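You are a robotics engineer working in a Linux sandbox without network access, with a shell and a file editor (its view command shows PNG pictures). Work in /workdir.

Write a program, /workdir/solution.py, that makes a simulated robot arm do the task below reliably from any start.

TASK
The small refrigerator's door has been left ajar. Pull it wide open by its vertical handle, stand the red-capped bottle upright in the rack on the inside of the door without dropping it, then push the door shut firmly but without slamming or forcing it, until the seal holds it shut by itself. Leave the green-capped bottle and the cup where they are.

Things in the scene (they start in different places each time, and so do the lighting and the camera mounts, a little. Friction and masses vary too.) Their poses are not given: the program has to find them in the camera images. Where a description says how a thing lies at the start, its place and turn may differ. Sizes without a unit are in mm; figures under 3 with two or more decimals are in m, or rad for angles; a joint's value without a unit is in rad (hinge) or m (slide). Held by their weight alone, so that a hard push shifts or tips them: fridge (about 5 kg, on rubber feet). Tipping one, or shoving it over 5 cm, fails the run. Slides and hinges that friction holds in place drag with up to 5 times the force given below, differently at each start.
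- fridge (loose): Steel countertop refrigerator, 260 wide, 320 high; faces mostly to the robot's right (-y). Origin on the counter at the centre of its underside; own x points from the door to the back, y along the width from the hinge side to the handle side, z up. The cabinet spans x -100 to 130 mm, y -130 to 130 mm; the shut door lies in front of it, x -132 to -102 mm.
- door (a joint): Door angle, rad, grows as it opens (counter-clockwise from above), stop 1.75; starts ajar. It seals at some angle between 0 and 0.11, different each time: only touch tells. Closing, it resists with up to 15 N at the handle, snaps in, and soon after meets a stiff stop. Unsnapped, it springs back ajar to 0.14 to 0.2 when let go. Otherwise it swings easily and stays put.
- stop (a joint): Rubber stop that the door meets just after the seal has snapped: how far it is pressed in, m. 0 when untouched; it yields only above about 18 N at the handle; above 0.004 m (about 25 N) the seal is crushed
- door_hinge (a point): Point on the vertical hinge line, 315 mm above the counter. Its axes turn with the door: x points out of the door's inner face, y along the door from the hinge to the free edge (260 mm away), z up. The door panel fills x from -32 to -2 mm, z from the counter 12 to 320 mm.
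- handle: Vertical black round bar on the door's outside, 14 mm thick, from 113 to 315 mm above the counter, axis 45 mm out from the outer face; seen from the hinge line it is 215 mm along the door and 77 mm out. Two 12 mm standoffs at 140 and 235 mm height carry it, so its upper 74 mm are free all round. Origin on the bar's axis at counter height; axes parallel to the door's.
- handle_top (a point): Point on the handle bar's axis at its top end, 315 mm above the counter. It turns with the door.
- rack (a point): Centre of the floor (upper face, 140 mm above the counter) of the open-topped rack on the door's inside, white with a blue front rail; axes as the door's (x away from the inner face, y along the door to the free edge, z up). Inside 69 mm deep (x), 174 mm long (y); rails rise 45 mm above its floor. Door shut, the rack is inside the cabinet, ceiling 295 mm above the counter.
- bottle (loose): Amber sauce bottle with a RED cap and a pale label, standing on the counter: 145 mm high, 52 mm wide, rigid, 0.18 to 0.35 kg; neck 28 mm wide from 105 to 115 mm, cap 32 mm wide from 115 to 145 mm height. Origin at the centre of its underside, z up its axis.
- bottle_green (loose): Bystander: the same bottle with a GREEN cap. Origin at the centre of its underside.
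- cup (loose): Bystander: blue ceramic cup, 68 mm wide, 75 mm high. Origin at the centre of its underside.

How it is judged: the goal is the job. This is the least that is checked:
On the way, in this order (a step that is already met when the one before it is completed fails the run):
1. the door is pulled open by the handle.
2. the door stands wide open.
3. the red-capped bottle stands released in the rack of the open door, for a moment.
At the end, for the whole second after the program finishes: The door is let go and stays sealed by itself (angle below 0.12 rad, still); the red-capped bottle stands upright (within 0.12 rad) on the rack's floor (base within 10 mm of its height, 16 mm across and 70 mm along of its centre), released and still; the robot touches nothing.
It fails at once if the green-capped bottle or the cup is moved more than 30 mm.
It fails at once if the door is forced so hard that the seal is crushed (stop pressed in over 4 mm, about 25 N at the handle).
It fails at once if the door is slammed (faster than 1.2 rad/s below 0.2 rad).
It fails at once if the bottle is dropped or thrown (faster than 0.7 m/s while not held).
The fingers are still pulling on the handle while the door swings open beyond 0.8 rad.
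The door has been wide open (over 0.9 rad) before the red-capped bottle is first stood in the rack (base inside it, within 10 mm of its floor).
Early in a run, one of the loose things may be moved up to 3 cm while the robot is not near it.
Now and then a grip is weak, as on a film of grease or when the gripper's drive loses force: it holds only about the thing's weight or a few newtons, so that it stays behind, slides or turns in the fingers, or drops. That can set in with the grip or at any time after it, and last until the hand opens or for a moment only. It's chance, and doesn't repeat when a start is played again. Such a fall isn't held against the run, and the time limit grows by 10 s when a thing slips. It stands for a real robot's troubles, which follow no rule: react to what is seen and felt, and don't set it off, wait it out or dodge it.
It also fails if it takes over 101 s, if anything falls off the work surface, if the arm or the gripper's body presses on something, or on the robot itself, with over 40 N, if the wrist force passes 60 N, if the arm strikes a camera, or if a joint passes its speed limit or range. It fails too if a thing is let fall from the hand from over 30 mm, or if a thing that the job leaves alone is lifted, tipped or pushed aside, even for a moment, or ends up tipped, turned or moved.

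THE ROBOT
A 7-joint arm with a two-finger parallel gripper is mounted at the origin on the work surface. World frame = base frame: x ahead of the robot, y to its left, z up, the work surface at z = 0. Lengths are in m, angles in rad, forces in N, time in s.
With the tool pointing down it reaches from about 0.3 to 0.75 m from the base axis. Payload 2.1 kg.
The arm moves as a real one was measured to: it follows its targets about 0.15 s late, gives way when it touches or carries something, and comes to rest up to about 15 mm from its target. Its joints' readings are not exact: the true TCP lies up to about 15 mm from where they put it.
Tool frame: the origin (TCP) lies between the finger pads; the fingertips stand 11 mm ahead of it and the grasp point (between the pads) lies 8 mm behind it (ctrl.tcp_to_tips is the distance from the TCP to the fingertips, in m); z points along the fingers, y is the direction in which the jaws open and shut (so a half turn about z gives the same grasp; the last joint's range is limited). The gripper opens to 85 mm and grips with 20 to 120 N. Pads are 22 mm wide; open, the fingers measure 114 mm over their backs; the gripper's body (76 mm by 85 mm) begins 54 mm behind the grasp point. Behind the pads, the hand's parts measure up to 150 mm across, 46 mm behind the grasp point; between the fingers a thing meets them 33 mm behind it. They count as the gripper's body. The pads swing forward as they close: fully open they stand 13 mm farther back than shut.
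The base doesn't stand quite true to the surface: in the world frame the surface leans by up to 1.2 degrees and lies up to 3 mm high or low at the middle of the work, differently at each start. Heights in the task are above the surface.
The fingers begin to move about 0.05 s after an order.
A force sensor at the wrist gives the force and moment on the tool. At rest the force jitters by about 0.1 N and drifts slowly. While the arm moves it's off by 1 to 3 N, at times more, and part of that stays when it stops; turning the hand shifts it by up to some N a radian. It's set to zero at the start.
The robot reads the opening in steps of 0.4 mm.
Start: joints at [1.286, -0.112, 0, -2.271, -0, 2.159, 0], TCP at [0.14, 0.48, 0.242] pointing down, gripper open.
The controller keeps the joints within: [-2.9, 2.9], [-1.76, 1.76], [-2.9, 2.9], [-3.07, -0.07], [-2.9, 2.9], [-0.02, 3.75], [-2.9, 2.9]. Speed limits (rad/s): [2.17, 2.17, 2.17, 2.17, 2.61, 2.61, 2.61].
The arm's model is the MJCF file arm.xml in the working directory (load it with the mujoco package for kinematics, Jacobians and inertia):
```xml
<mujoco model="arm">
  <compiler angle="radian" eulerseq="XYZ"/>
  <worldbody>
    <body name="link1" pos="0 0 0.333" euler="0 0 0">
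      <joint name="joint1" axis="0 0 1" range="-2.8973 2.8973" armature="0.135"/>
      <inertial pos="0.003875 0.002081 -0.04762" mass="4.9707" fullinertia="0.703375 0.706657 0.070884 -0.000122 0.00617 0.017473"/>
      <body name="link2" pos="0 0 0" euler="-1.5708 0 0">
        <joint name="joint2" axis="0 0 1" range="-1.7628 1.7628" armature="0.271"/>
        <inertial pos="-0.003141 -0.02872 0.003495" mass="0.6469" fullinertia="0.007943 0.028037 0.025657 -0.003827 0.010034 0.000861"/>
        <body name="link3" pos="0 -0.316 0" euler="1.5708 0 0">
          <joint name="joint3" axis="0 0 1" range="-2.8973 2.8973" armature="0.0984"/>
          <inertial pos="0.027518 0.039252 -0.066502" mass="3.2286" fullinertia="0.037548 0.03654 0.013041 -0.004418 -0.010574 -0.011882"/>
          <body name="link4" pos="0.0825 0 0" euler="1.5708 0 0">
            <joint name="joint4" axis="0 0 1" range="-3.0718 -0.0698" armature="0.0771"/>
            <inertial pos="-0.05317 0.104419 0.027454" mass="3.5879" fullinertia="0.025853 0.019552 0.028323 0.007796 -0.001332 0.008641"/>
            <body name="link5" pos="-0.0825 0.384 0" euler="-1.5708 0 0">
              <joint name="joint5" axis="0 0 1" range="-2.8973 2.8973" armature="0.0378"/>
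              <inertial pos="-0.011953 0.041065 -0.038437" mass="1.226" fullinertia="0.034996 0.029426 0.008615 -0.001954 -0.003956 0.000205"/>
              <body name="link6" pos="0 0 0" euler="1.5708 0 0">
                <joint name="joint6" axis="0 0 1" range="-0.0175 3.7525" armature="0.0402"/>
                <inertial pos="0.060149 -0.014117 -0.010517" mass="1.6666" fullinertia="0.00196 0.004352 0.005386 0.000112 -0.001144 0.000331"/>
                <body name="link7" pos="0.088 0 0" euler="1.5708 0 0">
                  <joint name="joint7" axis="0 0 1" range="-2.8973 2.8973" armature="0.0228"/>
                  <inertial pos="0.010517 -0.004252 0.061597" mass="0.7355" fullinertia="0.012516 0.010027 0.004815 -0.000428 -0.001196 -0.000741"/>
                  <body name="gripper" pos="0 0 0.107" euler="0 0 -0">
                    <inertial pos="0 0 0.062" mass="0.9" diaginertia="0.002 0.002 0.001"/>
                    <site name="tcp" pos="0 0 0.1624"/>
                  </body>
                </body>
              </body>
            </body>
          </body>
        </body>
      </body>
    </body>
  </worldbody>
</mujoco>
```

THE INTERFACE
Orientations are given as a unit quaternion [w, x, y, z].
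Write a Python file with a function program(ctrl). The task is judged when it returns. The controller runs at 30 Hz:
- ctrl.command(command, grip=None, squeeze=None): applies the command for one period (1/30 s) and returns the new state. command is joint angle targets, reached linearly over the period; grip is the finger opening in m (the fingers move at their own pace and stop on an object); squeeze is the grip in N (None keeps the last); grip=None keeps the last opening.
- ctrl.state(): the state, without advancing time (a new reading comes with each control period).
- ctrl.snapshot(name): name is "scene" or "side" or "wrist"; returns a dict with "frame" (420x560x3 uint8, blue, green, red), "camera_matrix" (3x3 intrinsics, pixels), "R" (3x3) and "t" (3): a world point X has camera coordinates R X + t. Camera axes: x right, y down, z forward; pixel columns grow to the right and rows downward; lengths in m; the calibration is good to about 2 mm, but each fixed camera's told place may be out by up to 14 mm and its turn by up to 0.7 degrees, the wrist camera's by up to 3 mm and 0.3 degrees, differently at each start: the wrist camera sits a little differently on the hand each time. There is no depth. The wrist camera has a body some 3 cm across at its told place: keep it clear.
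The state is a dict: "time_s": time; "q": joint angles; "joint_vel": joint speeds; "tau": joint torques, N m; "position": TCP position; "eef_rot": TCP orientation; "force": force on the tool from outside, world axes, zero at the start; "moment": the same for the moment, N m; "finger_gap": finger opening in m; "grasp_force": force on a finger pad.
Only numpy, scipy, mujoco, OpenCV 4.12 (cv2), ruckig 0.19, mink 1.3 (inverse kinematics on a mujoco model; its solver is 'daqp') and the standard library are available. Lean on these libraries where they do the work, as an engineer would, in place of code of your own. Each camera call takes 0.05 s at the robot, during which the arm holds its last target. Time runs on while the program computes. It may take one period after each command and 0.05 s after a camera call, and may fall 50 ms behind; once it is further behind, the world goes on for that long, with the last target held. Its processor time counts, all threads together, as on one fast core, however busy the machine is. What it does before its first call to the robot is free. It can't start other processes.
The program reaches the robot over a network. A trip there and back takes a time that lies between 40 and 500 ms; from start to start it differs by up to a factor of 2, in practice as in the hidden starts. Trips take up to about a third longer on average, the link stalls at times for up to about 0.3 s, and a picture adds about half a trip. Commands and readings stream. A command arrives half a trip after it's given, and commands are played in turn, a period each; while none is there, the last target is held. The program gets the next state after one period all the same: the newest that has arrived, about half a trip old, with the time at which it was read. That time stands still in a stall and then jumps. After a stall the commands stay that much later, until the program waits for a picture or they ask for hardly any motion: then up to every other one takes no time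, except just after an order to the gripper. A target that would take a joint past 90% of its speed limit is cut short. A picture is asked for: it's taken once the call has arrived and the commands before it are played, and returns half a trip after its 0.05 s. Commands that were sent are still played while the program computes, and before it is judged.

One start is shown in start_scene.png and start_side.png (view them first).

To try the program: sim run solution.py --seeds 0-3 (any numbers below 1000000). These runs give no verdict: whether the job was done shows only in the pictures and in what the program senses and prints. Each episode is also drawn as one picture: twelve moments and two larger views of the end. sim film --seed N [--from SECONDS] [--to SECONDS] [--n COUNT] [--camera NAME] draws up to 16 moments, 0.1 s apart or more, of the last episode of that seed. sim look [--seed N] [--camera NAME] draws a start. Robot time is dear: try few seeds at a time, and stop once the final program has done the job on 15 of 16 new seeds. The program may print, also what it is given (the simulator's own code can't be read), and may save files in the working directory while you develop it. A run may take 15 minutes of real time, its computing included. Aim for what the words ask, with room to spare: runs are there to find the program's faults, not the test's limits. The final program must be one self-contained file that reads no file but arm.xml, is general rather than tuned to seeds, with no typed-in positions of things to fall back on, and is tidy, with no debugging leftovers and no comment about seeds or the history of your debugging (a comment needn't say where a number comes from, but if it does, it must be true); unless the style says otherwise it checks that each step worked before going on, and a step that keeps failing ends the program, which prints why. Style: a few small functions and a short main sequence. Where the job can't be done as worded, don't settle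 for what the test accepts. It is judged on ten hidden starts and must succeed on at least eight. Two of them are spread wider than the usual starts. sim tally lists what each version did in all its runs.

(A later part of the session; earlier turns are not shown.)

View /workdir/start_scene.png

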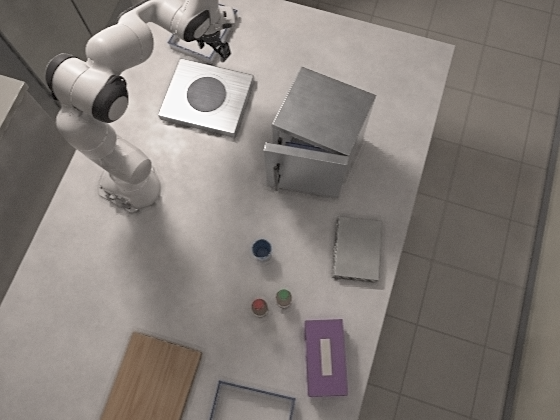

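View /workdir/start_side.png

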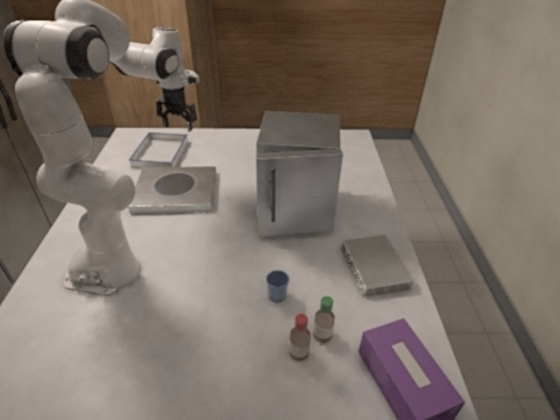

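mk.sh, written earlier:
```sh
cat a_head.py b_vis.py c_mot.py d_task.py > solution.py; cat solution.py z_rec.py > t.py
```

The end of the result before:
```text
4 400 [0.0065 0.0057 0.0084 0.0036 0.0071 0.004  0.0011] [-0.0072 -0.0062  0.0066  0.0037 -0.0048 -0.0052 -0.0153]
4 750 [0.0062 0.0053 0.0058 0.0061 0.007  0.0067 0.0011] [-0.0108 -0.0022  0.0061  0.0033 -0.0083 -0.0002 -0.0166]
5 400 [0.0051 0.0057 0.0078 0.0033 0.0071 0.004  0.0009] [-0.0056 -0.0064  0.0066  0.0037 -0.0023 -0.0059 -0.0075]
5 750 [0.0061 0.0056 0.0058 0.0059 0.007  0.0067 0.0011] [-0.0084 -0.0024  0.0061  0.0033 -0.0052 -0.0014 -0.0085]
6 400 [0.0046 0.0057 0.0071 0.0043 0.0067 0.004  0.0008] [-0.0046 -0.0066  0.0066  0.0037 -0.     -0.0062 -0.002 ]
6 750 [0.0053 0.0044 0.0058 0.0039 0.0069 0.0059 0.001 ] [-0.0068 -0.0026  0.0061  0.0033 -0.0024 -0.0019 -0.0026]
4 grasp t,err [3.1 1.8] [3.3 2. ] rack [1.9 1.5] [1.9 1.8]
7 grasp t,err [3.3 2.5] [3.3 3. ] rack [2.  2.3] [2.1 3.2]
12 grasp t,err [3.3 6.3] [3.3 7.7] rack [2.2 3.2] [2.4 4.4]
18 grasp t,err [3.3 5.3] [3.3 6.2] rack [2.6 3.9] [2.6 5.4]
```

```bash
cd /workdir; python - <<'E'
s=open('c_mot.py').read()
s=s.replace("        self.sent = deque([self.q], maxlen=24)\n        self.pose = hand_pose(self.point, heading(self.axes[:, 0]))\n","        self.pose = hand_pose(self.point, heading(self.axes[:, 0]))\n        self.sent = deque(maxlen=WIN)  # recent (grasp point, joints, trim)\n")
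a=s.index("        self.sent.append(self.q)"); b=s.index("    def follow")
s=s[:a]+'''        self.sent.append((self.pose[:3], self.q, self.trim))
        if trim:
            # Neither lag along the path nor trim that is still on its way counts as an error.
            points, joints, trims = map(np.array, zip(*self.sent))
            nearest = np.linalg.norm(points - self.point, axis=1).argmin()
            error = joints[nearest] - self.state["q"] - (self.trim - trims[-PEND:][0])
            self.trim = np.clip(self.trim + GAIN * DT * error, -0.06, 0.06)

'''+s[b:]
s=s.replace('''            if np.linalg.norm(self.point - pose[:3]) < 0.0018 and tilt < 0.012:
''','''            still = np.abs(self.state["joint_vel"]).max() < 0.03
            if np.linalg.norm(self.point - pose[:3]) < 0.002 and tilt < 0.012 and still:
''')
s="WIN,PEND,GAIN=30,14,3\n"+s
open('c_mot.py','w').write(s)
E
sh mk.sh; for p in 24,1,1.8 24,14,3 30,14,3 24,10,3 24,14,6 24,18,8; do (echo $p; sed "s/^for delay/S.WIN,S.PEND,S.GAIN=$p\nfor delay/" tune.py | python) > o_$p.txt & done; wait; cat o_*.txt; rm o_*.txt
```

```text
24,1,1.8
4 grasp t,err [2.3 0.9] [2.3 1.3] rack [1.4 1.4] [1.7 1.7]
7 grasp t,err [2.4 1.1] [2.5 1.2] rack [1.6 1.8] [1.8 2.6]
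12 grasp t,err [3.1 2.1] [3.3 2.6] rack [2.1 2. ] [2.1 2.3]
18 grasp t,err [3.3 6. ] [3.3 7.1] rack [2.5 4.5] [2.6 5. ]
24,10,3
4 grasp t,err [2.3 0.9] [2.3 0.9] rack [1.4 1.2] [1.7 1.4]
7 grasp t,err [2.3 0.8] [2.4 1. ] rack [1.5 1.3] [1.8 1.5]
12 grasp t,err [2.8 1.3] [3.1 1.6] rack [1.8 1.8] [1.9 2.6]
18 grasp t,err [3.3 3.2] [3.3 4.1] rack [2.5 2.6] [2.6 3.6]
24,14,3
4 grasp t,err [2.3 1. ] [2.4 1.2] rack [1.4 1.3] [1.8 1.5]
7 grasp t,err [2.4 0.8] [2.4 1.1] rack [1.5 1.3] [1.8 1.5]
12 grasp t,err [2.7 1. ] [2.8 1.5] rack [1.7 1.3] [2.  1.6]
18 grasp t,err [3.3 1.9] [3.3 2.1] rack [2.3 1.9] [2.4 2.9]
24,14,6
4 grasp t,err [2.3 0.9] [2.4 1.1] rack [1.3 1. ] [1.6 1.3]
7 grasp t,err [2.5 0.7] [2.5 0.8] rack [1.4 1.2] [1.7 1.4]
12 grasp t,err [2.6 1.1] [2.7 1.3] rack [1.6 1.7] [1.8 2.3]
18 grasp t,err [3.3 2.1] [3.3 2.9] rack [2.2 2.6] [2.3 3.5]
24,18,8
4 grasp t,err [2.3 1.2] [2.5 1.6] rack [2.1 4.4] [2.6 5.9]
7 grasp t,err [2.3 1.5] [2.4 1.8] rack [1.8 2.2] [2.4 2.8]
12 grasp t,err [2.4 1.2] [2.6 2. ] rack [1.5 1.4] [1.8 1.8]
18 grasp t,err [3.1 1.2] [3.3 1.9] rack [1.9 2.8] [2.  3.7]
30,14,3
4 grasp t,err [2.5 0.9] [2.6 1.1] rack [1.5 1.3] [2.  1.5]
7 grasp t,err [2.5 0.9] [2.6 1. ] rack [1.6 1.3] [2.  1.4]
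12 grasp t,err [2.7 1. ] [2.8 1.2] rack [1.8 1.3] [2.1 1.6]
18 grasp t,err [3.3 1.8] [3.3 2. ] rack [2.4 1.7] [2.4 2.4]
```

```bash
cd /workdir; sed -i '1d; s/maxlen=WIN/maxlen=30/; s/trims\[-PEND:\]/trims[-14:]/; s/GAIN \* DT/3.5 * DT/' c_mot.py; sh mk.sh; (cat t.py; cat <<'E'
PUSH_LIMITS=(4.0,19.0,20.0)
_mr=measure_rack; _n=[0]
def measure_rack(v,f):
    _n[0]+=1
    return _mr(v,f)+(0.015 if _n[0]==1 else 0)*rot_z(f.door_yaw)[:,0]
E
) > t1.py; sim run t1.py --seeds 14
```

```bash
cd /workdir; cat solution.py
```

```text
seed 14: ran (74.84 s, 1.14 s of it while the program computed)
  peaks (forces smoothed over 0.04 s; joint_speed as a share of its limit): {'wrist_N': 7.06, 'joint_speed': 0.73}
  printed:
          fit 1.00 [622.4 364.9   6.4] 1.577
          handle [-2.  -3.5  0. ]
          gripped 9.0417 [-1.  -0.6  0.2] [-3.6 -1.9  1.4]
          swung 12.375 [-1.2  2.2  6. ]
          fit 1.00 [619.7 360.7   4. ] 1.579
     16.9 s: the door stands at 1.508 rad
          bottle [ 658.4 -126.8    3.5] -0.5
          cap px [342.  295.5]
          cap px [342.5 295. ]
          picked 25.2667 [  32.9    0.  -127.7] -0.2 [ 0.1  0.4 -3.6]
          rack [ 34. 122. 140.]
          touch 33.925 [-1.2 -0.7 41. ] [-1.2 -0.7  3.8]
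     33.9 s: the bottle met the rail
          rack [ 34. 122. 140.]
          touch 40.5917 [ 0.5  1.6 -3.5] [-1.3 -0.6  3.6]
          fit 1.00 [619.7 361.4   4.8] 1.588
     43.4 s: the door stands at 1.509 rad
          bottle [580.8 238.3 150.7] 5.9
          in rack True [ 28.2 123.7 140. ]
     43.4 s: the bottle stands in the rack
          handle [-5.5  1.   0. ]
          gripped 48.9167 [-0.5  1.  -1.1] [ 0.3 -0.  -0.1]
          swung 52.375 [-1.8 -1.1 -1.1]
     56.8 s: no snap felt up to 4.2 N
          fit 1.00 [622.8 364.2   5. ] 1.574
     61.2 s: the door stands at 0.158 rad
          handle [-3.  -2.5  0. ]
          gripped 66.775 [-1.  -0.7 -1. ] [-1.1 -0.8 -1.4]
     68.7 s: the seal snapped in at 8.2 N
          fit 0.99 [623.1 365.2   4.7] 1.576
     73.1 s: the door stands at 0.102 rad
     73.1 s: done: the door is sealed with the bottle inside
    data/r1799223550551325802.pkl
seed 14 drawn, picture: /workdir/pics/film_32_14.png
1 run
```

```text
"""Open the refrigerator, stand the red-capped bottle in the door rack, and shut the door."""
from collections import deque
from dataclasses import dataclass, replace

import cv2
import mink
import mujoco
import numpy as np
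import ruckig
from scipy.interpolate import CubicSpline
from scipy.ndimage import map_coordinates
from scipy.optimize import least_squares
from scipy.spatial.transform import Rotation, Slerp

DT = 1 / 30
UP = np.array([0.0, 0.0, 1.0])

# The fridge, measured from the foot of the hinge line, in the cabinet's or the door's axes.
TOP = 0.320
CABINET = (0.0, 0.230, 0.0, 0.260)              # x from, x to, y from, y to
PANEL = (-0.032, -0.002, 0.0, 0.260)
HANDLE = np.array([-0.077, 0.215, 0.0])
HANDLE_TOP, HANDLE_WIDTH = 0.315, 0.014
BALL = (HANDLE_TOP - HANDLE_WIDTH / 2) * UP     # the centre of the handle's round end
RACK = np.array([0.034, 0.122, 0.140])         # the centre of its floor
RACK_DEPTH, RACK_LENGTH, RAIL_HEIGHT = 0.069, 0.174, 0.045

# The bottles.
CAP_RADIUS, CAP_BOTTOM, CAP_TOP = 0.016, 0.115, 0.145

# The hand.
GRASP_TO_TCP = 0.008
FLANGE_TO_TCP = 0.1624
BUMP = 12.0                                     # N that end a move through free space
CAMERA_ON_HAND = np.array([-0.068, 0.022, -0.132])
HAND_SPHERES = np.array([                       # x, y, z from the grasp point, and the radius
    (0, 0.038, 0, 0.016), (0, -0.038, 0, 0.016), (0, 0.052, -0.045, 0.025), (0, -0.052, -0.045, 0.025),
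    (0, 0, -0.090, 0.048), (-0.068, 0.022, -0.124, 0.035), (0, 0, -0.180, 0.065), (0, 0, -0.260, 0.075)])
HAND_IN_PICTURE = np.array([(0, 400), (90, 295), (170, 280), (195, 235), (480, 235), (560, 285),
                            (560, 420), (0, 420)])

# How the job is done.
WIDE_OPEN, LEAST_OPEN, HALF_OPEN, AJAR, SEALED = 1.5, 1.1, 0.65, 0.2, 0.125  # door angles
HANDLE_SQUEEZE, BOTTLE_SQUEEZE = 60.0, 80.0
ABOVE_ALL = 0.385                               # grasp point height that clears the fridge
CAP_GRIP = 0.133                                # grasp point height above the bottle's foot
LEAN = 0.25                                     # keeps the gripper's body off the door at the rack
PUSH_LIMITS = (17.5, 19.0, 20.0)                # N at the handle, for each try at sealing


class Failure(Exception):
    """A step did not work."""


def rot_z(angle):
    c, s = np.cos(angle), np.sin(angle)
    return np.array([[c, -s, 0.0], [s, c, 0.0], [0.0, 0.0, 1.0]])


def heading(vector):
    return np.arctan2(vector[1], vector[0])


@dataclass
class Fridge:
    hinge: np.ndarray   # foot of the hinge line
    yaw: float          # heading of the cabinet's x axis
    angle: float        # door angle

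    @property
    def door_yaw(self):
        return self.yaw + self.angle

    @property
    def handle(self):
        return self.on_door(HANDLE)

    def angle_at(self, point):
        """The door angle that puts the handle at a point."""
        return self.angle + heading(self.from_door(point) @ rot_z(heading(HANDLE)))

    def on_door(self, point):
        return self.hinge + np.asarray(point) @ rot_z(self.door_yaw).T

    def from_door(self, point):
        return (point - self.hinge) @ rot_z(self.door_yaw)

    def on_cabinet(self, point):
        return self.hinge + np.asarray(point) @ rot_z(self.yaw).T


# ---------------------------------------------------------------- seeing

class View:
    """One picture with its camera's geometry."""

    def __init__(self, ctrl, name):
        shot = ctrl.snapshot(name)
        self.frame, self.K, self.R, self.t = (shot[k] for k in ("frame", "camera_matrix", "R", "t"))
        self.eye = -self.R.T @ self.t
        grey = cv2.cvtColor(self.frame, cv2.COLOR_BGR2GRAY).astype(np.float32)
        self.grey = np.log(cv2.GaussianBlur(grey, (0, 0), 0.7) + 20)
        self.clear = np.pad(np.ones(np.subtract(self.grey.shape, 8), np.float32), 4)
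        if name == "wrist":
            cv2.fillPoly(self.clear, [HAND_IN_PICTURE], 0)

    def project(self, points):
        p = (points @ self.R.T + self.t) @ self.K.T
        return p[..., :2] / np.maximum(p[..., 2:], 1e-3)

    def lift(self, pixel, height):
        """The point at a given height that is seen at a pixel."""
        ray = self.R.T @ np.linalg.solve(self.K, [*pixel, 1.0])
        return self.eye + ray * (height - self.eye[2]) / ray[2]


def sample(image, pixels):
    return map_coordinates(image, [pixels[..., 1], pixels[..., 0]], order=1)


def circle(count):
    turns = np.linspace(0, 2 * np.pi, count, endpoint=False)
    return np.column_stack([np.cos(turns), np.sin(turns), 0 * turns])


def sides(box):
    """The four top edges of a box, as pairs of points."""
    x0, x1, y0, y1 = box
    corners = np.array([(x0, y0, TOP), (x1, y0, TOP), (x1, y1, TOP), (x0, y1, TOP)])
    return list(zip(corners, np.roll(corners, -1, axis=0)))


def search_fridge(view, centre, spread, yaws, angles):
    """Match the outlines of the cabinet's and the door's top against a plan view of the picture.

    The hinge is sought within `spread` of `centre`; `yaws` and `angles` are (from, to).
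    """
    cell, turn, margin = 0.004, 0.035, 90
    half = margin + round(spread / cell)
    to_world = np.array([[cell, 0, centre[0] - half * cell], [0, cell, centre[1] - half * cell],
                         [0, 0, centre[2] + TOP]])
    to_pixel = view.K @ (view.R @ to_world + np.outer(view.t, UP))
    plan, clear = (cv2.warpPerspective(image, to_pixel * [0.5, 0.5, 1], (4 * half + 1,) * 2,  # in half cells
                                       flags=cv2.INTER_LINEAR | cv2.WARP_INVERSE_MAP)
                   for image in (view.grey, view.clear))
    clear = cv2.erode(clear, np.ones((5, 5)))[::2, ::2] > 0
    gy, gx = np.gradient(plan)

    def outline_score(box, yaw):
        c, s = np.float32([np.cos(yaw), np.sin(yaw)])
        across = np.abs(gy * c - gx * s) - 2 * np.abs(gx * c + gy * s), \
            np.abs(gx * c + gy * s) - 2 * np.abs(gy * c - gx * s)
        score = 0
        for first, contrast in enumerate(across):
            stencil = np.zeros((2 * margin + 1,) * 2, np.uint8)
            for side in sides(box)[first::2]:
                ends = (np.array(side) @ rot_z(yaw).T)[:, :2] / cell + margin
                cv2.polylines(stencil, [np.int32(ends * 16)], False, 255, 1, cv2.LINE_AA, 4)
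            contrast = np.maximum(cv2.dilate(contrast, np.ones((3, 3)))[::2, ::2], 0)
            edges = np.where(clear, np.tanh(contrast / 0.03), np.float32(0.4))
            score = score + cv2.matchTemplate(edges, np.float32(stencil) / 255, cv2.TM_CCORR)
        return cv2.dilate(score, np.ones((2, 2)), anchor=(0, 0))

    yaws, angles = np.arange(*yaws, turn), np.arange(*angles, turn)
    doors = np.array([outline_score(PANEL, yaws[0] + angles[0] + k * turn)
                      for k in range(len(yaws) + len(angles) - 1)])
    scores = np.array([outline_score(CABINET, yaw) + doors[k:k + len(angles)]
                       for k, yaw in enumerate(yaws)])
    k, j, row, col = np.unravel_index(scores.argmax(), scores.shape)
    hinge = to_world @ [col + margin, row + margin, 1] - TOP * UP
    return Fridge(hinge, yaws[k], angles[j])


def outline_pieces(box):
    """Short runs of points along a box's top edges."""
    pieces = []
    for a, b in sides(box):
        count = round(np.linalg.norm(b - a) / 0.016)
        pieces.append(np.linspace(a, b, 9 * count + 4)[2:-2].reshape(count, 9, 3))
    return np.concatenate(pieces)


def edge_profiles(view, runs, reach):
    """The contrast across each run of pixels, for sideways steps of up to `reach` pixels."""
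    along = runs[..., -1, :] - runs[..., 0, :]
    normal = along[..., ::-1] * [1, -1] / np.linalg.norm(along, axis=-1, keepdims=True)
    steps = np.arange(-reach, reach + 0.1, 0.5)
    probes = runs[..., None, :, :] + steps[:, None, None] * normal[..., None, None, :]
    seen = sample(view.clear, probes[..., [0, -1], 4, :]).min(axis=-1, keepdims=True) > 0.9
    return normal, steps, seen * np.abs(np.gradient(sample(view.grey, probes).mean(axis=-1), 0.5, axis=-1))


def fit_outlines(view, start, reaches):
    """Pull the outlines onto the picture's edges, seeking these ever fewer pixels away."""
    cabinet, panel = outline_pieces(CABINET), outline_pieces(PANEL)
    x = prior = np.array([*start.hinge, start.yaw, start.angle])

    def pixels(x):
        fridge = Fridge(x[:3], *x[3:])
        return view.project(np.concatenate([fridge.on_door(panel), fridge.on_cabinet(cabinet)]))

    for reach in reaches:
        normal, steps, contrast = edge_profiles(view, pixels(x), reach)
        contrast = np.tanh(contrast / 0.05)
        best = (contrast * np.exp(-(steps / reach) ** 2)).argmax(axis=1)
        found, weight = pixels(x)[:, 4] + steps[best, None] * normal, np.sqrt(contrast.max(axis=1))

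        def misfit(x):
            off = ((pixels(x)[:, 4] - found) * normal).sum(axis=1)
            return np.concatenate([weight * off, (x - prior) / [0.02, 0.02, 0.01, 0.05, 0.1]])

        x = least_squares(misfit, x, loss="cauchy", f_scale=reach / 4, x_scale=0.01, xtol=1e-4).x
    return Fridge(x[:3], *x[3:])


def outline_match(view, runs):
    """From 0 to 1: how well the picture's edges bear out runs of points, as far as they are in view."""
    contrast = edge_profiles(view, view.project(runs), 1.0)[2].max(axis=-1)
    return np.tanh(contrast / 0.02).sum(axis=-1) / np.maximum((contrast > 0).sum(axis=-1), 10)


def ball_score(view, centres):
    """How much the picture looks like the dark rim of the handle's ball end at each point."""
    ring = circle(24)[:, :2]
    radii = view.K[0, 0] * 0.47 * HANDLE_WIDTH / (centres @ view.R[2] + view.t[2])
    rim = view.project(centres)[:, None] + radii[:, None, None] * ring
    gy, gx = (sample(slope, rim) for slope in np.gradient(view.grey))
    outward, sideways = gx * ring[:, 0] + gy * ring[:, 1], gy * ring[:, 0] - gx * ring[:, 1]
    return (np.maximum(np.maximum(outward, -0.5 * outward) - np.abs(sideways), 0) / (np.hypot(gx, gy) + 0.01)).mean(axis=1)


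def best_door_angle(view, fridge):
    """Try all nearby angles: the door's seal and the rack offer false edges that can trap a fit."""
    doors = [replace(fridge, angle=fridge.angle + turn) for turn in np.arange(-0.12, 0.12, 0.005)]
    panel = outline_pieces(PANEL)
    balls = np.array([door.handle + BALL for door in doors])[:, None] + 0.0015 * circle(6)
    score = outline_match(view, np.array([door.on_door(panel) for door in doors]))
    score += 0.3 * ball_score(view, balls.reshape(-1, 3)).reshape(len(doors), -1).max(axis=1)
    return doors[score.argmax()]


def refine_fridge(view, rough):
    """The best of the fits started at three distances from the camera, and how well it matches."""
    def match(fridge):
        return (outline_match(view, fridge.on_door(outline_pieces(PANEL)))
                * outline_match(view, fridge.on_cabinet(outline_pieces(CABINET))))

    sight = rough.on_door([0, 0.13, TOP]) - view.eye
    fits = [fit_outlines(view, replace(rough, hinge=rough.hinge + share * sight), (10, 6))
            for share in (-0.035, 0, 0.035)]
    best = max((fit_outlines(view, best_door_angle(view, fit), (5, 3)) for fit in fits), key=match)
    return best, match(best)


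def measure_fridge(view, guess, spread, twist):
    """The fridge in a close picture, within `spread` (m) and `twist` (rad) of a guess, or else further off."""
    for spread, doubt in ((spread, 0.18), (0.1, 0.6)):
        rough = search_fridge(view, guess.hinge, spread, (guess.yaw - twist, guess.yaw + twist),
                              (max(guess.angle - doubt, -0.02), guess.angle + doubt))
        found, match = refine_fridge(view, rough)
        if match > 0.7:
            return found
    raise Failure("the fridge's door cannot be made out")


def measure_handle(view, fridge):
    """The handle's foot, from the ball at its top in a close picture; unchanged if that is unclear."""
    shifts = 0.0005 * np.mgrid[-32:33, -32:33, 0:1].reshape(3, -1).T
    score = ball_score(view, fridge.handle + BALL + shifts) - 8 * np.linalg.norm(shifts, axis=1)
    return fridge.handle + shifts[score.argmax()] * (score.max() > 0.35)


def tint(view, colour):
    """How strongly each pixel is red, green or blue, whatever its brightness."""
    b, g, r = cv2.split(cv2.GaussianBlur(view.frame.astype(np.float32), (0, 0), 0.7))
    excess = {"red": r - g - np.abs(g - b), "green": g - np.maximum(r, b), "blue": b - r}[colour]
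    return excess / (np.maximum(np.maximum(r, g), b) + 15)


def cap_outline(view, colour):
    """The convex outline, in pixels, of the most strongly coloured patch."""
    strength = tint(view, colour)
    smooth = cv2.blur(strength, (5, 5))
    peak = np.unravel_index(smooth.argmax(), smooth.shape)
    if smooth[peak] < 0.1:
        raise Failure(f"no {colour} cap in sight")
    labels = cv2.connectedComponents(np.uint8(strength > 0.45 * min(smooth[peak], 0.45)))[1]
    return cv2.convexHull(cv2.findNonZero(np.uint8(labels == labels[peak])))[:, 0].astype(float)


def cap_pixel(view, colour):
    outline = cap_outline(view, colour)
    return (outline.min(axis=0) + outline.max(axis=0)) / 2


def locate_cap(view, colour, ground):
    """Roughly where the foot is of a bottle that stands at height `ground`."""
    middle = (CAP_BOTTOM + CAP_TOP) / 2
    return view.lift(cap_pixel(view, colour), ground + middle) - middle * UP


def measure_bottle(view, ground):
    """The foot of the red-capped bottle, which stands near height `ground`, from a close picture."""
    ring = circle(36)
    seen = (cap_outline(view, "red") @ ring[:, :2].T).max(axis=0)

    def extents(foot, height):
        return (view.project(foot + CAP_RADIUS * ring + height * UP) @ ring[:, :2].T).max(axis=0)

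    foot = locate_cap(view, "red", ground)
    rim = extents(foot, CAP_TOP) > extents(foot, CAP_BOTTOM)  # the shiny flank is less trustworthy
    fit = least_squares(lambda foot: [*(extents(foot, CAP_TOP) - seen)[rim], (foot[2] - ground) / 0.008],
                        foot, x_scale=0.01, loss="soft_l1")
    if abs(fit.x[2] - ground) > 0.035:
        raise Failure("the red-capped bottle is not standing there")
    return fit.x


def measure_rack(view, fridge):
    """The centre of the rack's floor, set off from the inner top edge of its blue rail."""
    across, along = np.arange(0.010, 0.065, 0.0005), np.linspace(-0.07, 0.07, 29)
    grid = RACK + [[(x, y, RAIL_HEIGHT) for x in across] for y in along]
    blue = sample(tint(view, "blue"), view.project(fridge.on_door(grid)))
    blue -= np.median(blue[:, :10])
    blue = blue[blue.max(axis=1) > 0.08]
    if len(blue) < 10:
        raise Failure("the rack's rail is not in sight")
    edge = np.median(across[(blue > 0.5 * blue.max(axis=1, keepdims=True)).argmax(axis=1)])
    return fridge.on_door(RACK + [edge - RACK_DEPTH / 2, 0, 0])


# ---------------------------------------------------------------- moving

def hand_pose(point, yaw, lean=0.0):
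    """A hand pose: grasp point, the fingers' tilt from straight down (x, y), and the yaw.
< truncated lines 336-417 >
...t_position, goal.max_velocity = [1.0], [rate]
        goal.max_acceleration, goal.max_jerk = [rate / 0.3], [rate / 0.3 / 0.15]
        ruckig.Ruckig(1).calculate(goal, timing)
        bumped = self.bump_guard(BUMP)
        for t in np.arange(DT, timing.duration + DT, DT):
            s = timing.at_time(min(t, timing.duration))[0][0]
            self.q, self.pose = joint_path(s), pose_path(s)
            if not trim:
                self.trim = 0.95 * self.trim
            self.step(trim)
            if until and until():
                return True
            if not until and bumped():
                self.relax()
                raise Failure(f"the hand bumped into something at {self.point.round(2)}")
        return False

    def move(self, pose, speed=0.35, **options):
        return self.follow(np.linspace(self.pose, pose, 9)[1:], speed, **options)

    def rise(self, height, speed=0.3):
        """Go straight up, if the grasp point is below `height`."""
        if self.pose[2] < height:
            self.move(raised(self.pose, height - self.pose[2]), speed)

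    def approach(self, pose):
        """Move slowly to a pose, and trim until the hand is really there."""
        bumped = self.bump_guard(8)
        self.move(pose, 0.08, trim=True, until=bumped)
        for _ in range(60):
            if bumped():
                self.relax()
                raise Failure(f"the hand touched something at {self.point.round(2)}")
            tilt = np.linalg.norm(self.axes[:, 2] - hand_axes(pose)[:, 2])
            still = np.abs(self.state["joint_vel"]).max() < 0.03
            if np.linalg.norm(self.point - pose[:3]) < 0.002 and tilt < 0.012 and still:
                break
            self.step(trim=True)

    def relax(self):
        """Take the load off the hand by making the place where it is its target."""
        self.rest()
        here = np.array([*self.point, *self.pose[3:]])
        for pose in np.linspace(self.pose, here, 11)[1:]:
            self.aim(pose)
            self.step()

    def rest(self):
        """Wait until the arm has caught up and is still."""
        for k in range(50):
            self.step()
            if k > 7 and np.abs(self.state["joint_vel"]).max() < 0.05:
                break

    def look(self):
        """A wrist picture, taken at rest."""
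        self.rest()
        return View(self.ctrl, "wrist")

    def bump_guard(self, limit):
        """A test for the force having changed by more than `limit` from now."""
        zero = self.state["force"]
        return lambda: np.linalg.norm(self.state["force"] - zero) > limit

    def withdraw(self, opening):
        """Let go and rise clear of everything."""
        self.fingers(opening)
        self.rise(ABOVE_ALL, 0.2)

    def fingers(self, opening, squeeze=None):
        """Order an opening and wait until the fingers have stopped."""
        gaps = []
        while len(gaps) < 60 and (len(gaps) < 15 or np.ptp(gaps[-6:]) > 5e-4):
            self.step(grip=opening, squeeze=squeeze)
            gaps.append(self.gap)


# ---------------------------------------------------------------- the door

def look_at_door(arm, fridge):
    """A picture from behind the door's top, with the cabinet's front face out of sight."""
    target = fridge.on_door([0, 0.13, TOP])
    pose = hand_pose(target, max(fridge.door_yaw - np.pi, -1.6), 0.13 + 0.14 * np.cos(fridge.angle))
    radius = np.linalg.norm(target[:2])
    pose[3:5] += (0.25 + 2 * max(radius - 0.64, 0)) * target[:2] / radius  # tilting outward adds reach
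    pose[:3] -= hand_axes(pose) @ (CAMERA_ON_HAND + 0.33 * UP)
    arm.move(pose)
    return arm.look()


def survey(arm, fridge):
    """Measure the hinge and the door angle anew, and return the picture."""
    view = look_at_door(arm, fridge)
    found = measure_fridge(view, fridge, spread=0.025, twist=0.001)
    fridge.hinge, fridge.angle = found.hinge, found.door_yaw - fridge.yaw
    report(arm, f"the door stands at {fridge.angle:.3f} rad")
    return view


def handle_pose(fridge, angle):
    """The grasp on the handle's top. The jaws are skewed so that they, not friction alone, drive it."""
    door = replace(fridge, angle=angle)
    return hand_pose(door.handle + 0.297 * UP, door.door_yaw - 0.44, -0.2)


def lost_handle(arm):
    return not 0.6 * HANDLE_WIDTH < arm.gap < 1.5 * HANDLE_WIDTH


def grasp_handle(arm, fridge):
    arm.step(grip=0.05)
    arm.move(raised(handle_pose(fridge, fridge.angle), 0.075))
    fridge.hinge = fridge.hinge + measure_handle(arm.look(), fridge) - fridge.handle
    arm.approach(handle_pose(fridge, fridge.angle))
    arm.fingers(0.0, HANDLE_SQUEEZE)
    if lost_handle(arm):
        raise Failure("the fingers missed the handle")


def swing(arm, fridge, angle):
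    """Swing the door, held by its handle, to an angle."""
    bumped = arm.bump_guard(20)
    cut_short = arm.follow([handle_pose(fridge, a) for a in np.linspace(fridge.angle, angle, 13)[1:]],
                           0.11, until=lambda: lost_handle(arm) or bumped())
    fridge.angle = fridge.angle_at(arm.point)
    if cut_short:
        raise Failure("the handle slipped out" if lost_handle(arm) else "the door is blocked")
    arm.rest()
    fridge.angle = fridge.angle_at(arm.point)


def closing_force(arm, fridge):
    """The hand's turning effort about the hinge, as a force at the handle that shuts the door."""
    sensor = arm.state["position"] - FLANGE_TO_TCP * arm.axes[:, 2]
    moment = np.cross(sensor - fridge.hinge, arm.state["force"]) + arm.state["moment"]
    return moment[2] / np.linalg.norm(HANDLE)


def press_home(arm, fridge, limit):
    """Push, ever slower as the force grows, until the seal snaps in or the force reaches `limit`."""
    forces = deque(maxlen=6)
    for _ in range(forces.maxlen):
        arm.step()
        forces.append(closing_force(arm, fridge))
    zero, target = np.mean(forces), fridge.angle_at(arm.pose[:3])
    peak, peak_angle = 0.0, fridge.angle
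    while target > -0.25 and peak < limit and not lost_handle(arm):
        forces.append(closing_force(arm, fridge))
        force, fridge.angle = np.mean(list(forces)[-3:]) - zero, fridge.angle_at(arm.point)
        if force > peak:
            peak, peak_angle = force, fridge.angle
        if peak > 6 and force < peak - 2.5 and fridge.angle < peak_angle - 0.015:
            report(arm, f"the seal snapped in at {peak:.1f} N")
            return
        target -= DT * np.clip(0.001 * (limit + 3 - force), 0.003, 0.018) / np.linalg.norm(HANDLE)
        arm.aim(handle_pose(fridge, target))
        arm.step()
    report(arm, f"no snap felt up to {peak:.1f} N")


def work_door(arm, fridge, angles, push_limit=None):
    """One try at swinging the door through angles and, if asked, pressing it home; then a look at it."""
    try:
        grasp_handle(arm, fridge)
        for angle in angles:
            swing(arm, fridge, angle)
        if push_limit:
            press_home(arm, fridge, push_limit)
    except Failure as failure:
        report(arm, failure)
    arm.relax()
    arm.withdraw(0.05)
    survey(arm, fridge)


def open_door(arm, fridge):
    def within_reach(angle):
        door = replace(fridge, angle=angle)
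        return np.linalg.norm(door.handle[:2]) < 0.76 and door.door_yaw < 3.12

    goal = max(filter(within_reach, np.linspace(LEAST_OPEN, WIDE_OPEN, 21)), default=LEAST_OPEN)
    for _ in range(3):
        # A door that drifted on after a slip is taken back, so that it is the hand that pulls it wide.
        work_door(arm, fridge, [HALF_OPEN, goal] if fridge.angle > HALF_OPEN else [goal])
        if fridge.angle > goal - 0.15:
            return
    raise Failure("the door would not open")


def shut_door(arm, fridge):
    for limit in PUSH_LIMITS:
        work_door(arm, fridge, [AJAR] if fridge.angle > AJAR else [], limit)
        if fridge.angle < SEALED:
            return
    raise Failure("the door would not seal")


# ---------------------------------------------------------------- the bottle

def grasp_yaw(point, fridge, other_bottle):
    """The hand's yaw that keeps it clear of the fridge and the other bottle on its way down to `point`."""
    posts = [(fridge.on_door([-0.017, y, TOP]), 0.018) for y in np.linspace(0, 0.25, 14)]
    posts += [(fridge.on_cabinet(point), 0.005) for point in outline_pieces(CABINET)[:, 4]]
    posts += [(fridge.on_door(RACK + [RACK_DEPTH / 2, y, RAIL_HEIGHT]), 0.006)
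              for y in np.linspace(-RACK_LENGTH / 2, RACK_LENGTH / 2, 7)]
    posts += [(fridge.handle + HANDLE_TOP * UP, HANDLE_WIDTH / 2), (other_bottle + CAP_TOP * UP, 0.022)]
    tops, radii = map(np.array, zip(*posts))

    def clearance(yaw):
        offsets = (point + HAND_SPHERES[:, :3] @ hand_axes(hand_pose(point, yaw, LEAN)).T)[:, None] - tops
        offsets[..., 2] = np.maximum(offsets[..., 2], 0)
        return (np.linalg.norm(offsets, axis=2) - radii - HAND_SPHERES[:, 3:]).min()

    def within_reach(yaw):
        wrist = point - 0.26 * hand_axes(hand_pose(point, yaw, LEAN))[:, 2]
        return 0.32 < np.linalg.norm(wrist[:2]) < 0.74

    yaw = max(filter(within_reach, heading(point) + np.linspace(-2.0, 2.0, 41)), default=heading(point),
              key=lambda yaw: min(clearance(yaw), 0.04) - 0.003 * abs(yaw - heading(point)))
    if clearance(yaw) < 0:
        raise Failure("there is no room for the hand at the bottle")
    return yaw


def lost_bottle(arm):
    return not 1.5 * CAP_RADIUS < arm.gap < 2.5 * CAP_RADIUS


def hover_over_bottle(arm, fridge):
    """Find the red-capped bottle and bring the open hand over it. Returns its foot and the yaw."""
    ground, scene = fridge.hinge[2], View(arm.ctrl, "scene")
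    foot = locate_cap(scene, "red", ground)
    to_green = locate_cap(scene, "green", ground) - foot
    arm.step(grip=0.06)
    arm.move(hand_pose(foot + ABOVE_ALL * UP, heading(foot), LEAN))
    foot = locate_cap(arm.look(), "red", ground)
    yaw = grasp_yaw(foot + CAP_GRIP * UP, fridge, foot + to_green)
    arm.move(hand_pose(foot + 0.36 * UP, yaw, LEAN))
    return foot, yaw


def holds_firmly(arm):
    """Lift a little, and see that the cap keeps its place between the fingers."""
    if lost_bottle(arm) or arm.state["grasp_force"] < BOTTLE_SQUEEZE / 2:
        return False
    before, gripped_at = cap_pixel(View(arm.ctrl, "wrist"), "red"), arm.pose
    arm.move(raised(gripped_at, 0.018), 0.06, trim=True)
    shift = np.linalg.norm(cap_pixel(arm.look(), "red") - before)
    if shift < 7 and arm.state["grasp_force"] > BOTTLE_SQUEEZE / 2:
        return True
    if not lost_bottle(arm):
        lower_until_touch(arm, gripped_at)
    return False


def pick_bottle(arm, fridge):
    """Lift the bottle by its cap. Returns the grasp point's offset from its foot, in the hand's axes."""
    foot, yaw = hover_over_bottle(arm, fridge)
    for _ in range(3):
        arm.move(hand_pose(foot + 0.195 * UP, yaw, LEAN), 0.18)
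        foot = measure_bottle(arm.look(), fridge.hinge[2])
        arm.approach(hand_pose(foot + CAP_GRIP * UP, yaw, LEAN))
        hold = (arm.point - foot) @ hand_axes(arm.pose)
        arm.fingers(0.0, BOTTLE_SQUEEZE)
        if holds_firmly(arm):
            return hold * [1, 0, 1]  # the jaws centre it sideways
        report(arm, "the grip on the cap does not hold")
        arm.fingers(0.06)
    raise Failure("the bottle cannot be lifted")


def carry(arm, poses, speed):
    bumped = arm.bump_guard(BUMP)
    if arm.follow(poses, speed, until=lambda: lost_bottle(arm) or bumped()):
        raise Failure("the bottle slipped out" if lost_bottle(arm) else "the bottle bumped into something")


def lower_until_touch(arm, pose):
    """Go slowly down to a pose, or until the bottle stands on something."""
    hanging = arm.state["force"][2]

    def touching():
        return arm.state["force"][2] - hanging > 3.5 or lost_bottle(arm)

    while arm.move(pose, 0.03, trim=True, until=touching):
        arm.rest()
        if touching():
            break
    arm.relax()


def place_bottle(arm, fridge, hold):
    """Carry the bottle round the door's edge and stand it on the rack's floor."""
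    def pose_for(foot):
        pose = hand_pose(foot, fridge.door_yaw - np.pi, LEAN)
        pose[:3] += hand_axes(pose) @ hold
        return pose

    hover = RAIL_HEIGHT + 0.035
    end, corner = (pose_for(fridge.on_door([x, y, RACK[2] + hover]))
                   for x, y in ((RACK[0] + 0.012, RACK[1]), (0.16, 0.38)))
    start = raised(arm.pose, end[2] - arm.pose[2])
    carry(arm, np.linspace(arm.pose, start, 7)[1:], 0.2)
    s = np.linspace(0, 1, 13)[1:, None]
    carry(arm, (1 - s) ** 2 * start + 2 * s * (1 - s) * corner + s ** 2 * end, 0.25)
    for nearer in (0.0, 0.004, 0.008):
        floor = pose_for(measure_rack(arm.look(), fridge) - nearer * rot_z(fridge.door_yaw)[:, 0])
        arm.approach(raised(floor, hover - 0.005))
        lower_until_touch(arm, raised(floor, -0.035))
        if lost_bottle(arm):
            raise Failure("the bottle slipped out")
        if arm.point[2] < floor[2] + RAIL_HEIGHT - 0.012:
            return
        report(arm, "the bottle met the rail")
        carry(arm, np.linspace(arm.pose, raised(floor, hover), 4)[1:], 0.1)
    raise Failure("the bottle will not go into the rack")


def stands_in_rack(view, fridge):
    try:
        foot = measure_bottle(view, fridge.hinge[2] + RACK[2])
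    except Failure:
        return False
    return np.all(np.abs(fridge.from_door(foot) - RACK)[:2] < [0.025, 0.07])


def stow_bottle(arm, fridge):
    for _ in range(3):
        hold = None
        try:
            hold = pick_bottle(arm, fridge)
            place_bottle(arm, fridge, hold)
        except Failure as failure:
            if hold is not None and not lost_bottle(arm):
                raise  # letting go here would drop it
            report(arm, failure)
            arm.relax()
        arm.withdraw(0.06)
        if stands_in_rack(survey(arm, fridge), fridge):
            report(arm, "the bottle stands in the rack")
            return
    raise Failure("the bottle could not be stood in the rack")


# ---------------------------------------------------------------- the job

def report(arm, message):
    print(f"{arm.state['time_s']:5.1f} s: {message}")


def find_fridge(arm):
    """Search the work area from the overhead camera, then measure from close by."""
    scene = View(arm.ctrl, "scene")
    arm.rise(0.45)
    fridge = search_fridge(scene, np.array([0.6, 0.25, 0.0]), 0.25,
                           (np.pi / 2 - 0.6, np.pi / 2 + 0.6), (0.1, 0.7))
    return measure_fridge(look_at_door(arm, fridge), fridge, spread=0.08, twist=0.09)


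def program(ctrl):
    arm = Arm(ctrl)
    try:
        fridge = find_fridge(arm)
        open_door(arm, fridge)
        stow_bottle(arm, fridge)
        shut_door(arm, fridge)
        report(arm, "done: the door is sealed with the bottle inside")
    except Failure as failure:
        report(arm, f"stopped: {failure}")
```

```bash
cd /workdir; python - <<'E'
def sub(f,*pairs):
    s=open(f).read()
    for a,b in pairs:
        assert a in s,a
        s=s.replace(a,b)
    open(f,'w').write(s)
sub('a_head.py',("Rotation, Slerp","Rotation"),("0.140])         #","0.140])          #"),
 ("# The hand.\n","# The hand, in the tool's axes.\n"),
 ("BUMP = 12.0                                     # N that end a move through free space\n",""),
 ("PUSH_LIMITS =","BUMP = 12.0                                     # N that end a move through free space\nPUSH_LIMITS ="),
 ("HANDLE_SQUEEZE, BOTTLE_SQUEEZE = 60.0, 80.0","HANDLE_SQUEEZE, BOTTLE_SQUEEZE = 60.0, 80.0     # N"),
 ('''HAND_IN_PICTURE = np.array([(0, 400), (90, 295), (170, 280), (195, 235), (480, 235), (560, 285),
                            (560, 420), (0, 420)])''','''HAND_IN_PICTURE = np.array([                    # the part of the wrist picture that the fingers hide
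    (0, 400), (90, 295), (170, 280), (195, 235), (480, 235), (560, 285), (560, 420), (0, 420)])'''))
sub('b_vis.py',('''        across = np.abs(gy * c - gx * s) - 2 * np.abs(gx * c + gy * s), \\
            np.abs(gx * c + gy * s) - 2 * np.abs(gy * c - gx * s)
''','''        slope_x, slope_y = np.abs(gx * c + gy * s), np.abs(gy * c - gx * s)
'''),("enumerate(across)","enumerate((slope_y - 2 * slope_x, slope_x - 2 * slope_y))"),
('''    plan, clear = (cv2.warpPerspective(image, to_pixel * [0.5, 0.5, 1], (4 * half + 1,) * 2,  # in half cells
''','''    # Edges are found at twice the grid's resolution, because some are only thin lines.
    plan, clear = (cv2.warpPerspective(image, to_pixel * [0.5, 0.5, 1], (4 * half + 1,) * 2,
'''),
('''    return (np.maximum(np.maximum(outward, -0.5 * outward) - np.abs(sideways), 0) / (np.hypot(gx, gy) + 0.01)).mean(axis=1)
''','''    radial = np.maximum(outward, -0.5 * outward) - np.abs(sideways)
    return (np.maximum(radial, 0) / (np.hypot(gx, gy) + 0.01)).mean(axis=1)
'''),
('''"""The fridge in a close picture, within `spread` (m) and `twist` (rad) of a guess, or else further off."""
    for spread, doubt in ((spread, 0.18), (0.1, 0.6)):
        rough = search_fridge(view, guess.hinge, spread,''','''"""The fridge in a close picture, sought first within `spread` (m) and `twist` (rad) of a guess."""
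    for distance, doubt in ((spread, 0.18), (0.1, 0.6)):
        rough = search_fridge(view, guess.hinge, distance,'''))
sub('c_mot.py',('''    def step(self, trim=False, grip=None, squeeze=None):
''','''    def step(self, trim=False, grip=None, squeeze=None):
        """One control period. With `trim`, the joints' standing errors are integrated away."""
'''),('''True if `until()` cut the move short."""''','''True if `until()` cut the move short.

        Without an `until`, a bump ends the move with a Failure.
        """'''))
sub('d_task.py',("floor[2] + RAIL_HEIGHT - 0.012","floor[2] + RAIL_HEIGHT / 2"),("np.array([0.6, 0.25, 0.0]), 0.25,","np.array([0.6, 0.28, 0.0]), 0.28,"),
("def carry(arm, poses, speed):\n",'def carry(arm, poses, speed):\n    """Move with the bottle, stopping if it slips out or bumps into something."""\n'))
E
sh mk.sh; awk 'length>110' solution.py; sed -i 's/rng.uniform(.13,.38)/rng.uniform(.12,.44)/' mock.py; python mock.py 150; sim run solution.py --seeds 200-207
```

```text
0 [-0.86 -0.98 -0.   -2.96 -0.45  1.36 -2.77] [ 1.29  0.7   0.   -0.79  0.46  2.88  2.47] [0.95 0.95 0.02 1.1  0.45 0.8  1.9 ]
seed 200: ran (57.75 s, 0.98 s of it while the program computed)
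  peaks (forces smoothed over 0.04 s; joint_speed as a share of its limit): {'wrist_N': 8.57, 'joint_speed': 0.73}
  printed:
     17.3 s: the door stands at 1.527 rad
     39.0 s: the door stands at 1.534 rad
     39.0 s: the bottle stands in the rack
     51.7 s: the seal snapped in at 8.8 N
     56.1 s: the door stands at 0.030 rad
     56.1 s: done: the door is sealed with the bottle inside
seed 201: ran (56.69 s, 1.0 s of it while the program computed)
  peaks (forces smoothed over 0.04 s; joint_speed as a share of its limit): {'wrist_N': 9.71, 'joint_speed': 0.73}
  printed:
     17.9 s: the door stands at 1.511 rad
     38.0 s: the door stands at 1.518 rad
     38.0 s: the bottle stands in the rack
     50.5 s: the seal snapped in at 9.3 N
     55.0 s: the door stands at 0.017 rad
     55.0 s: done: the door is sealed with the bottle inside
seed 202: ran (61.48 s, 0.98 s of it while the program computed)
  peaks (forces smoothed over 0.04 s; joint_speed as a share of its limit): {'wrist_N': 8.06, 'joint_speed': 0.73}
  printed:
     18.2 s: the door stands at 1.519 rad
     42.4 s: the door stands at 1.532 rad
     42.4 s: the bottle stands in the rack
     55.0 s: the seal snapped in at 9.2 N
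     59.6 s: the door stands at 0.041 rad
     59.6 s: done: the door is sealed with the bottle inside
seed 203: ran (60.02 s, 1.02 s of it while the program computed)
  peaks (forces smoothed over 0.04 s; joint_speed as a share of its limit): {'wrist_N': 8.95, 'joint_speed': 0.73}
  printed:
     17.6 s: the door stands at 1.498 rad
     41.1 s: the door stands at 1.507 rad
     41.1 s: the bottle stands in the rack
     53.8 s: the seal snapped in at 8.9 N
     58.3 s: the door stands at -0.006 rad
     58.3 s: done: the door is sealed with the bottle inside
seed 204: ran (57.28 s, 1.09 s of it while the program computed)
  peaks (forces smoothed over 0.04 s; joint_speed as a share of its limit): {'wrist_N': 9.22, 'joint_speed': 0.73}
  printed:
     17.2 s: the door stands at 1.507 rad
     38.2 s: the door stands at 1.503 rad
     38.2 s: the bottle stands in the rack
     51.3 s: the seal snapped in at 8.6 N
     55.7 s: the door stands at 0.012 rad
     55.7 s: done: the door is sealed with the bottle inside
seed 205: ran (33.21 s, 0.97 s of it while the program computed)
  peaks (forces smoothed over 0.04 s; joint_speed as a share of its limit): {'wrist_N': 6.78, 'joint_speed': 0.73}
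  printed:
     17.6 s: the door stands at 1.509 rad
     19.5 s: no red cap in sight
     22.2 s: the door stands at 1.508 rad
     24.2 s: no red cap in sight
     26.9 s: the door stands at 1.515 rad
     28.8 s: no red cap in sight
     31.5 s: the door stands at 1.512 rad
     31.5 s: stopped: the bottle could not be stood in the rack
seed 206: ran (56.58 s, 0.94 s of it while the program computed)
  peaks (forces smoothed over 0.04 s; joint_speed as a share of its limit): {'wrist_N': 8.39, 'joint_speed': 0.73}
  printed:
     17.0 s: the door stands at 1.519 rad
     37.9 s: the door stands at 1.533 rad
     37.9 s: the bottle stands in the rack
     50.6 s: the seal snapped in at 8.8 N
     55.0 s: the door stands at 0.028 rad
     55.0 s: done: the door is sealed with the bottle inside
seed 207: ran (59.84 s, 0.83 s of it while the program computed)
  peaks (forces smoothed over 0.04 s; joint_speed as a share of its limit): {'wrist_N': 10.95, 'joint_speed': 0.73}
  printed:
     18.3 s: the door stands at 1.497 rad
     40.3 s: the door stands at 1.526 rad
     40.3 s: the bottle stands in the rack
     53.4 s: the seal snapped in at 9.5 N
     58.1 s: the door stands at 0.017 rad
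     58.1 s: done: the door is sealed with the bottle inside
seed 200 drawn, picture: /workdir/pics/film_40_200.png
seed 201 drawn, picture: /workdir/pics/film_40_201.png
seed 202 drawn, picture: /workdir/pics/film_40_202.png
seed 203 drawn, picture: /workdir/pics/film_40_203.png
seed 204 drawn, picture: /workdir/pics/film_40_204.png
seed 205 drawn, picture: /workdir/pics/film_40_205.png
seed 206 drawn, picture: /workdir/pics/film_40_206.png
seed 207 drawn, picture: /workdir/pics/film_40_207.png
8 run
```

```bash
cd /workdir; (cat t.py; echo "
def stow_bottle(a,f): hover_over_bottle(a,f); raise Failure('x')") > t1.py; sim run t1.py --seeds 205; python -c "
exec(open('dev.py').read())
L=load(); ims=[s[1]['frame'] for s in L['shots'][-2:]]
T=[tint(V(s[1]),'red') for s in L['shots'][-2:]]; print([t.max() for t in T], locate_cap(V(L['shots'][-2][1]),'red',0))
cv2.imwrite('pics/m.png',np.vstack([np.hstack(ims),np.hstack([cv2.applyColorMap(np.uint8(np.clip(t/.5,0,1)*255),2) for t in T])]))"
```

View /workdir/pics/m.png

```text
seed 205: ran (21.21 s, 0.82 s of it while the program computed)
  peaks (forces smoothed over 0.04 s; joint_speed as a share of its limit): {'wrist_N': 6.94, 'joint_speed': 0.73}
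  printed:
          fit 0.99 [642.1 140.9   7.4] 1.385
          handle [ 2. -8.  0.]
          gripped 9.8167 [-0.4 -0.6  0.2] [-2.5 -1.5  0.6]
          swung 13.0167 [0.1 4.6 4. ]
          fit 0.99 [636.3 136.8   6. ] 1.385
     17.6 s: the door stands at 1.514 rad
     19.5 s: stopped: no red cap in sight
    data/r1799223752045270812.pkl
seed 205 drawn, picture: /workdir/pics/film_41_205.png
1 run
[np.float32(0.3620928), np.float32(0.05988097)] [ 0.6289 -0.0521  0.    ]
```

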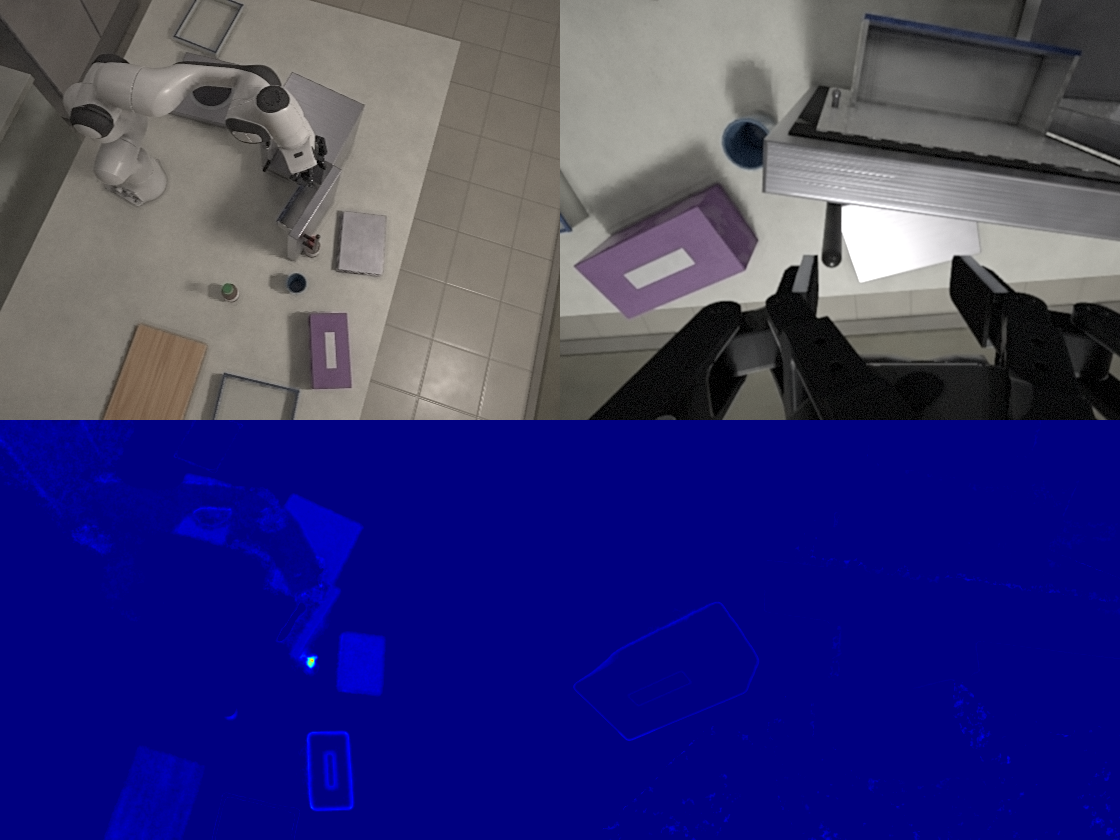

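```bash
cd /workdir; python -c "
exec(open('dev.py').read())
L=load(); S=L['shots']; print([s[0] for s in S])
v=V(S[0][1],'scene'); c=search_fridge(v,np.array([.6,.28,0]),0.28,(np.pi/2-.6,np.pi/2+.6),(.1,.7)); r=locate_cap(v,'red',0); print(c,r,c.from_door(r),np.linalg.norm(r-c.hinge))
f=Fridge(*L['marks'][0][3][1:])
for k in (1,2):
    r=locate_cap(V(S[k][1]),'red',0);print(r,np.linalg.norm((r-f.hinge)[:2]),f.from_door(r))
cv2.imwrite('pics/m.png',np.hstack([s[1]['frame'] for s in S[:3]]))"; sim film --seed 205 --from 9.5 --to 14 --n 8 --camera side
```

View /workdir/pics/m.png

```text
['scene', 'wrist', 'wrist', 'wrist', 'scene', 'wrist']
Fridge(hinge=array([0.62 , 0.156, 0.   ]), yaw=np.float64(1.3907963267948968), angle=np.float64(0.38)) [ 0.5019 -0.0256  0.    ] [-0.1546  0.1518  0.    ] 0.21665205981243152
[ 0.5199 -0.0158  0.    ] 0.19873787798614223 [-0.1374  0.1436 -0.0074]
[ 0.5198 -0.0187  0.    ] 0.20106197106780355 [-0.1402  0.1442 -0.0074]
picture: /workdir/pics/part_2_205.png
```

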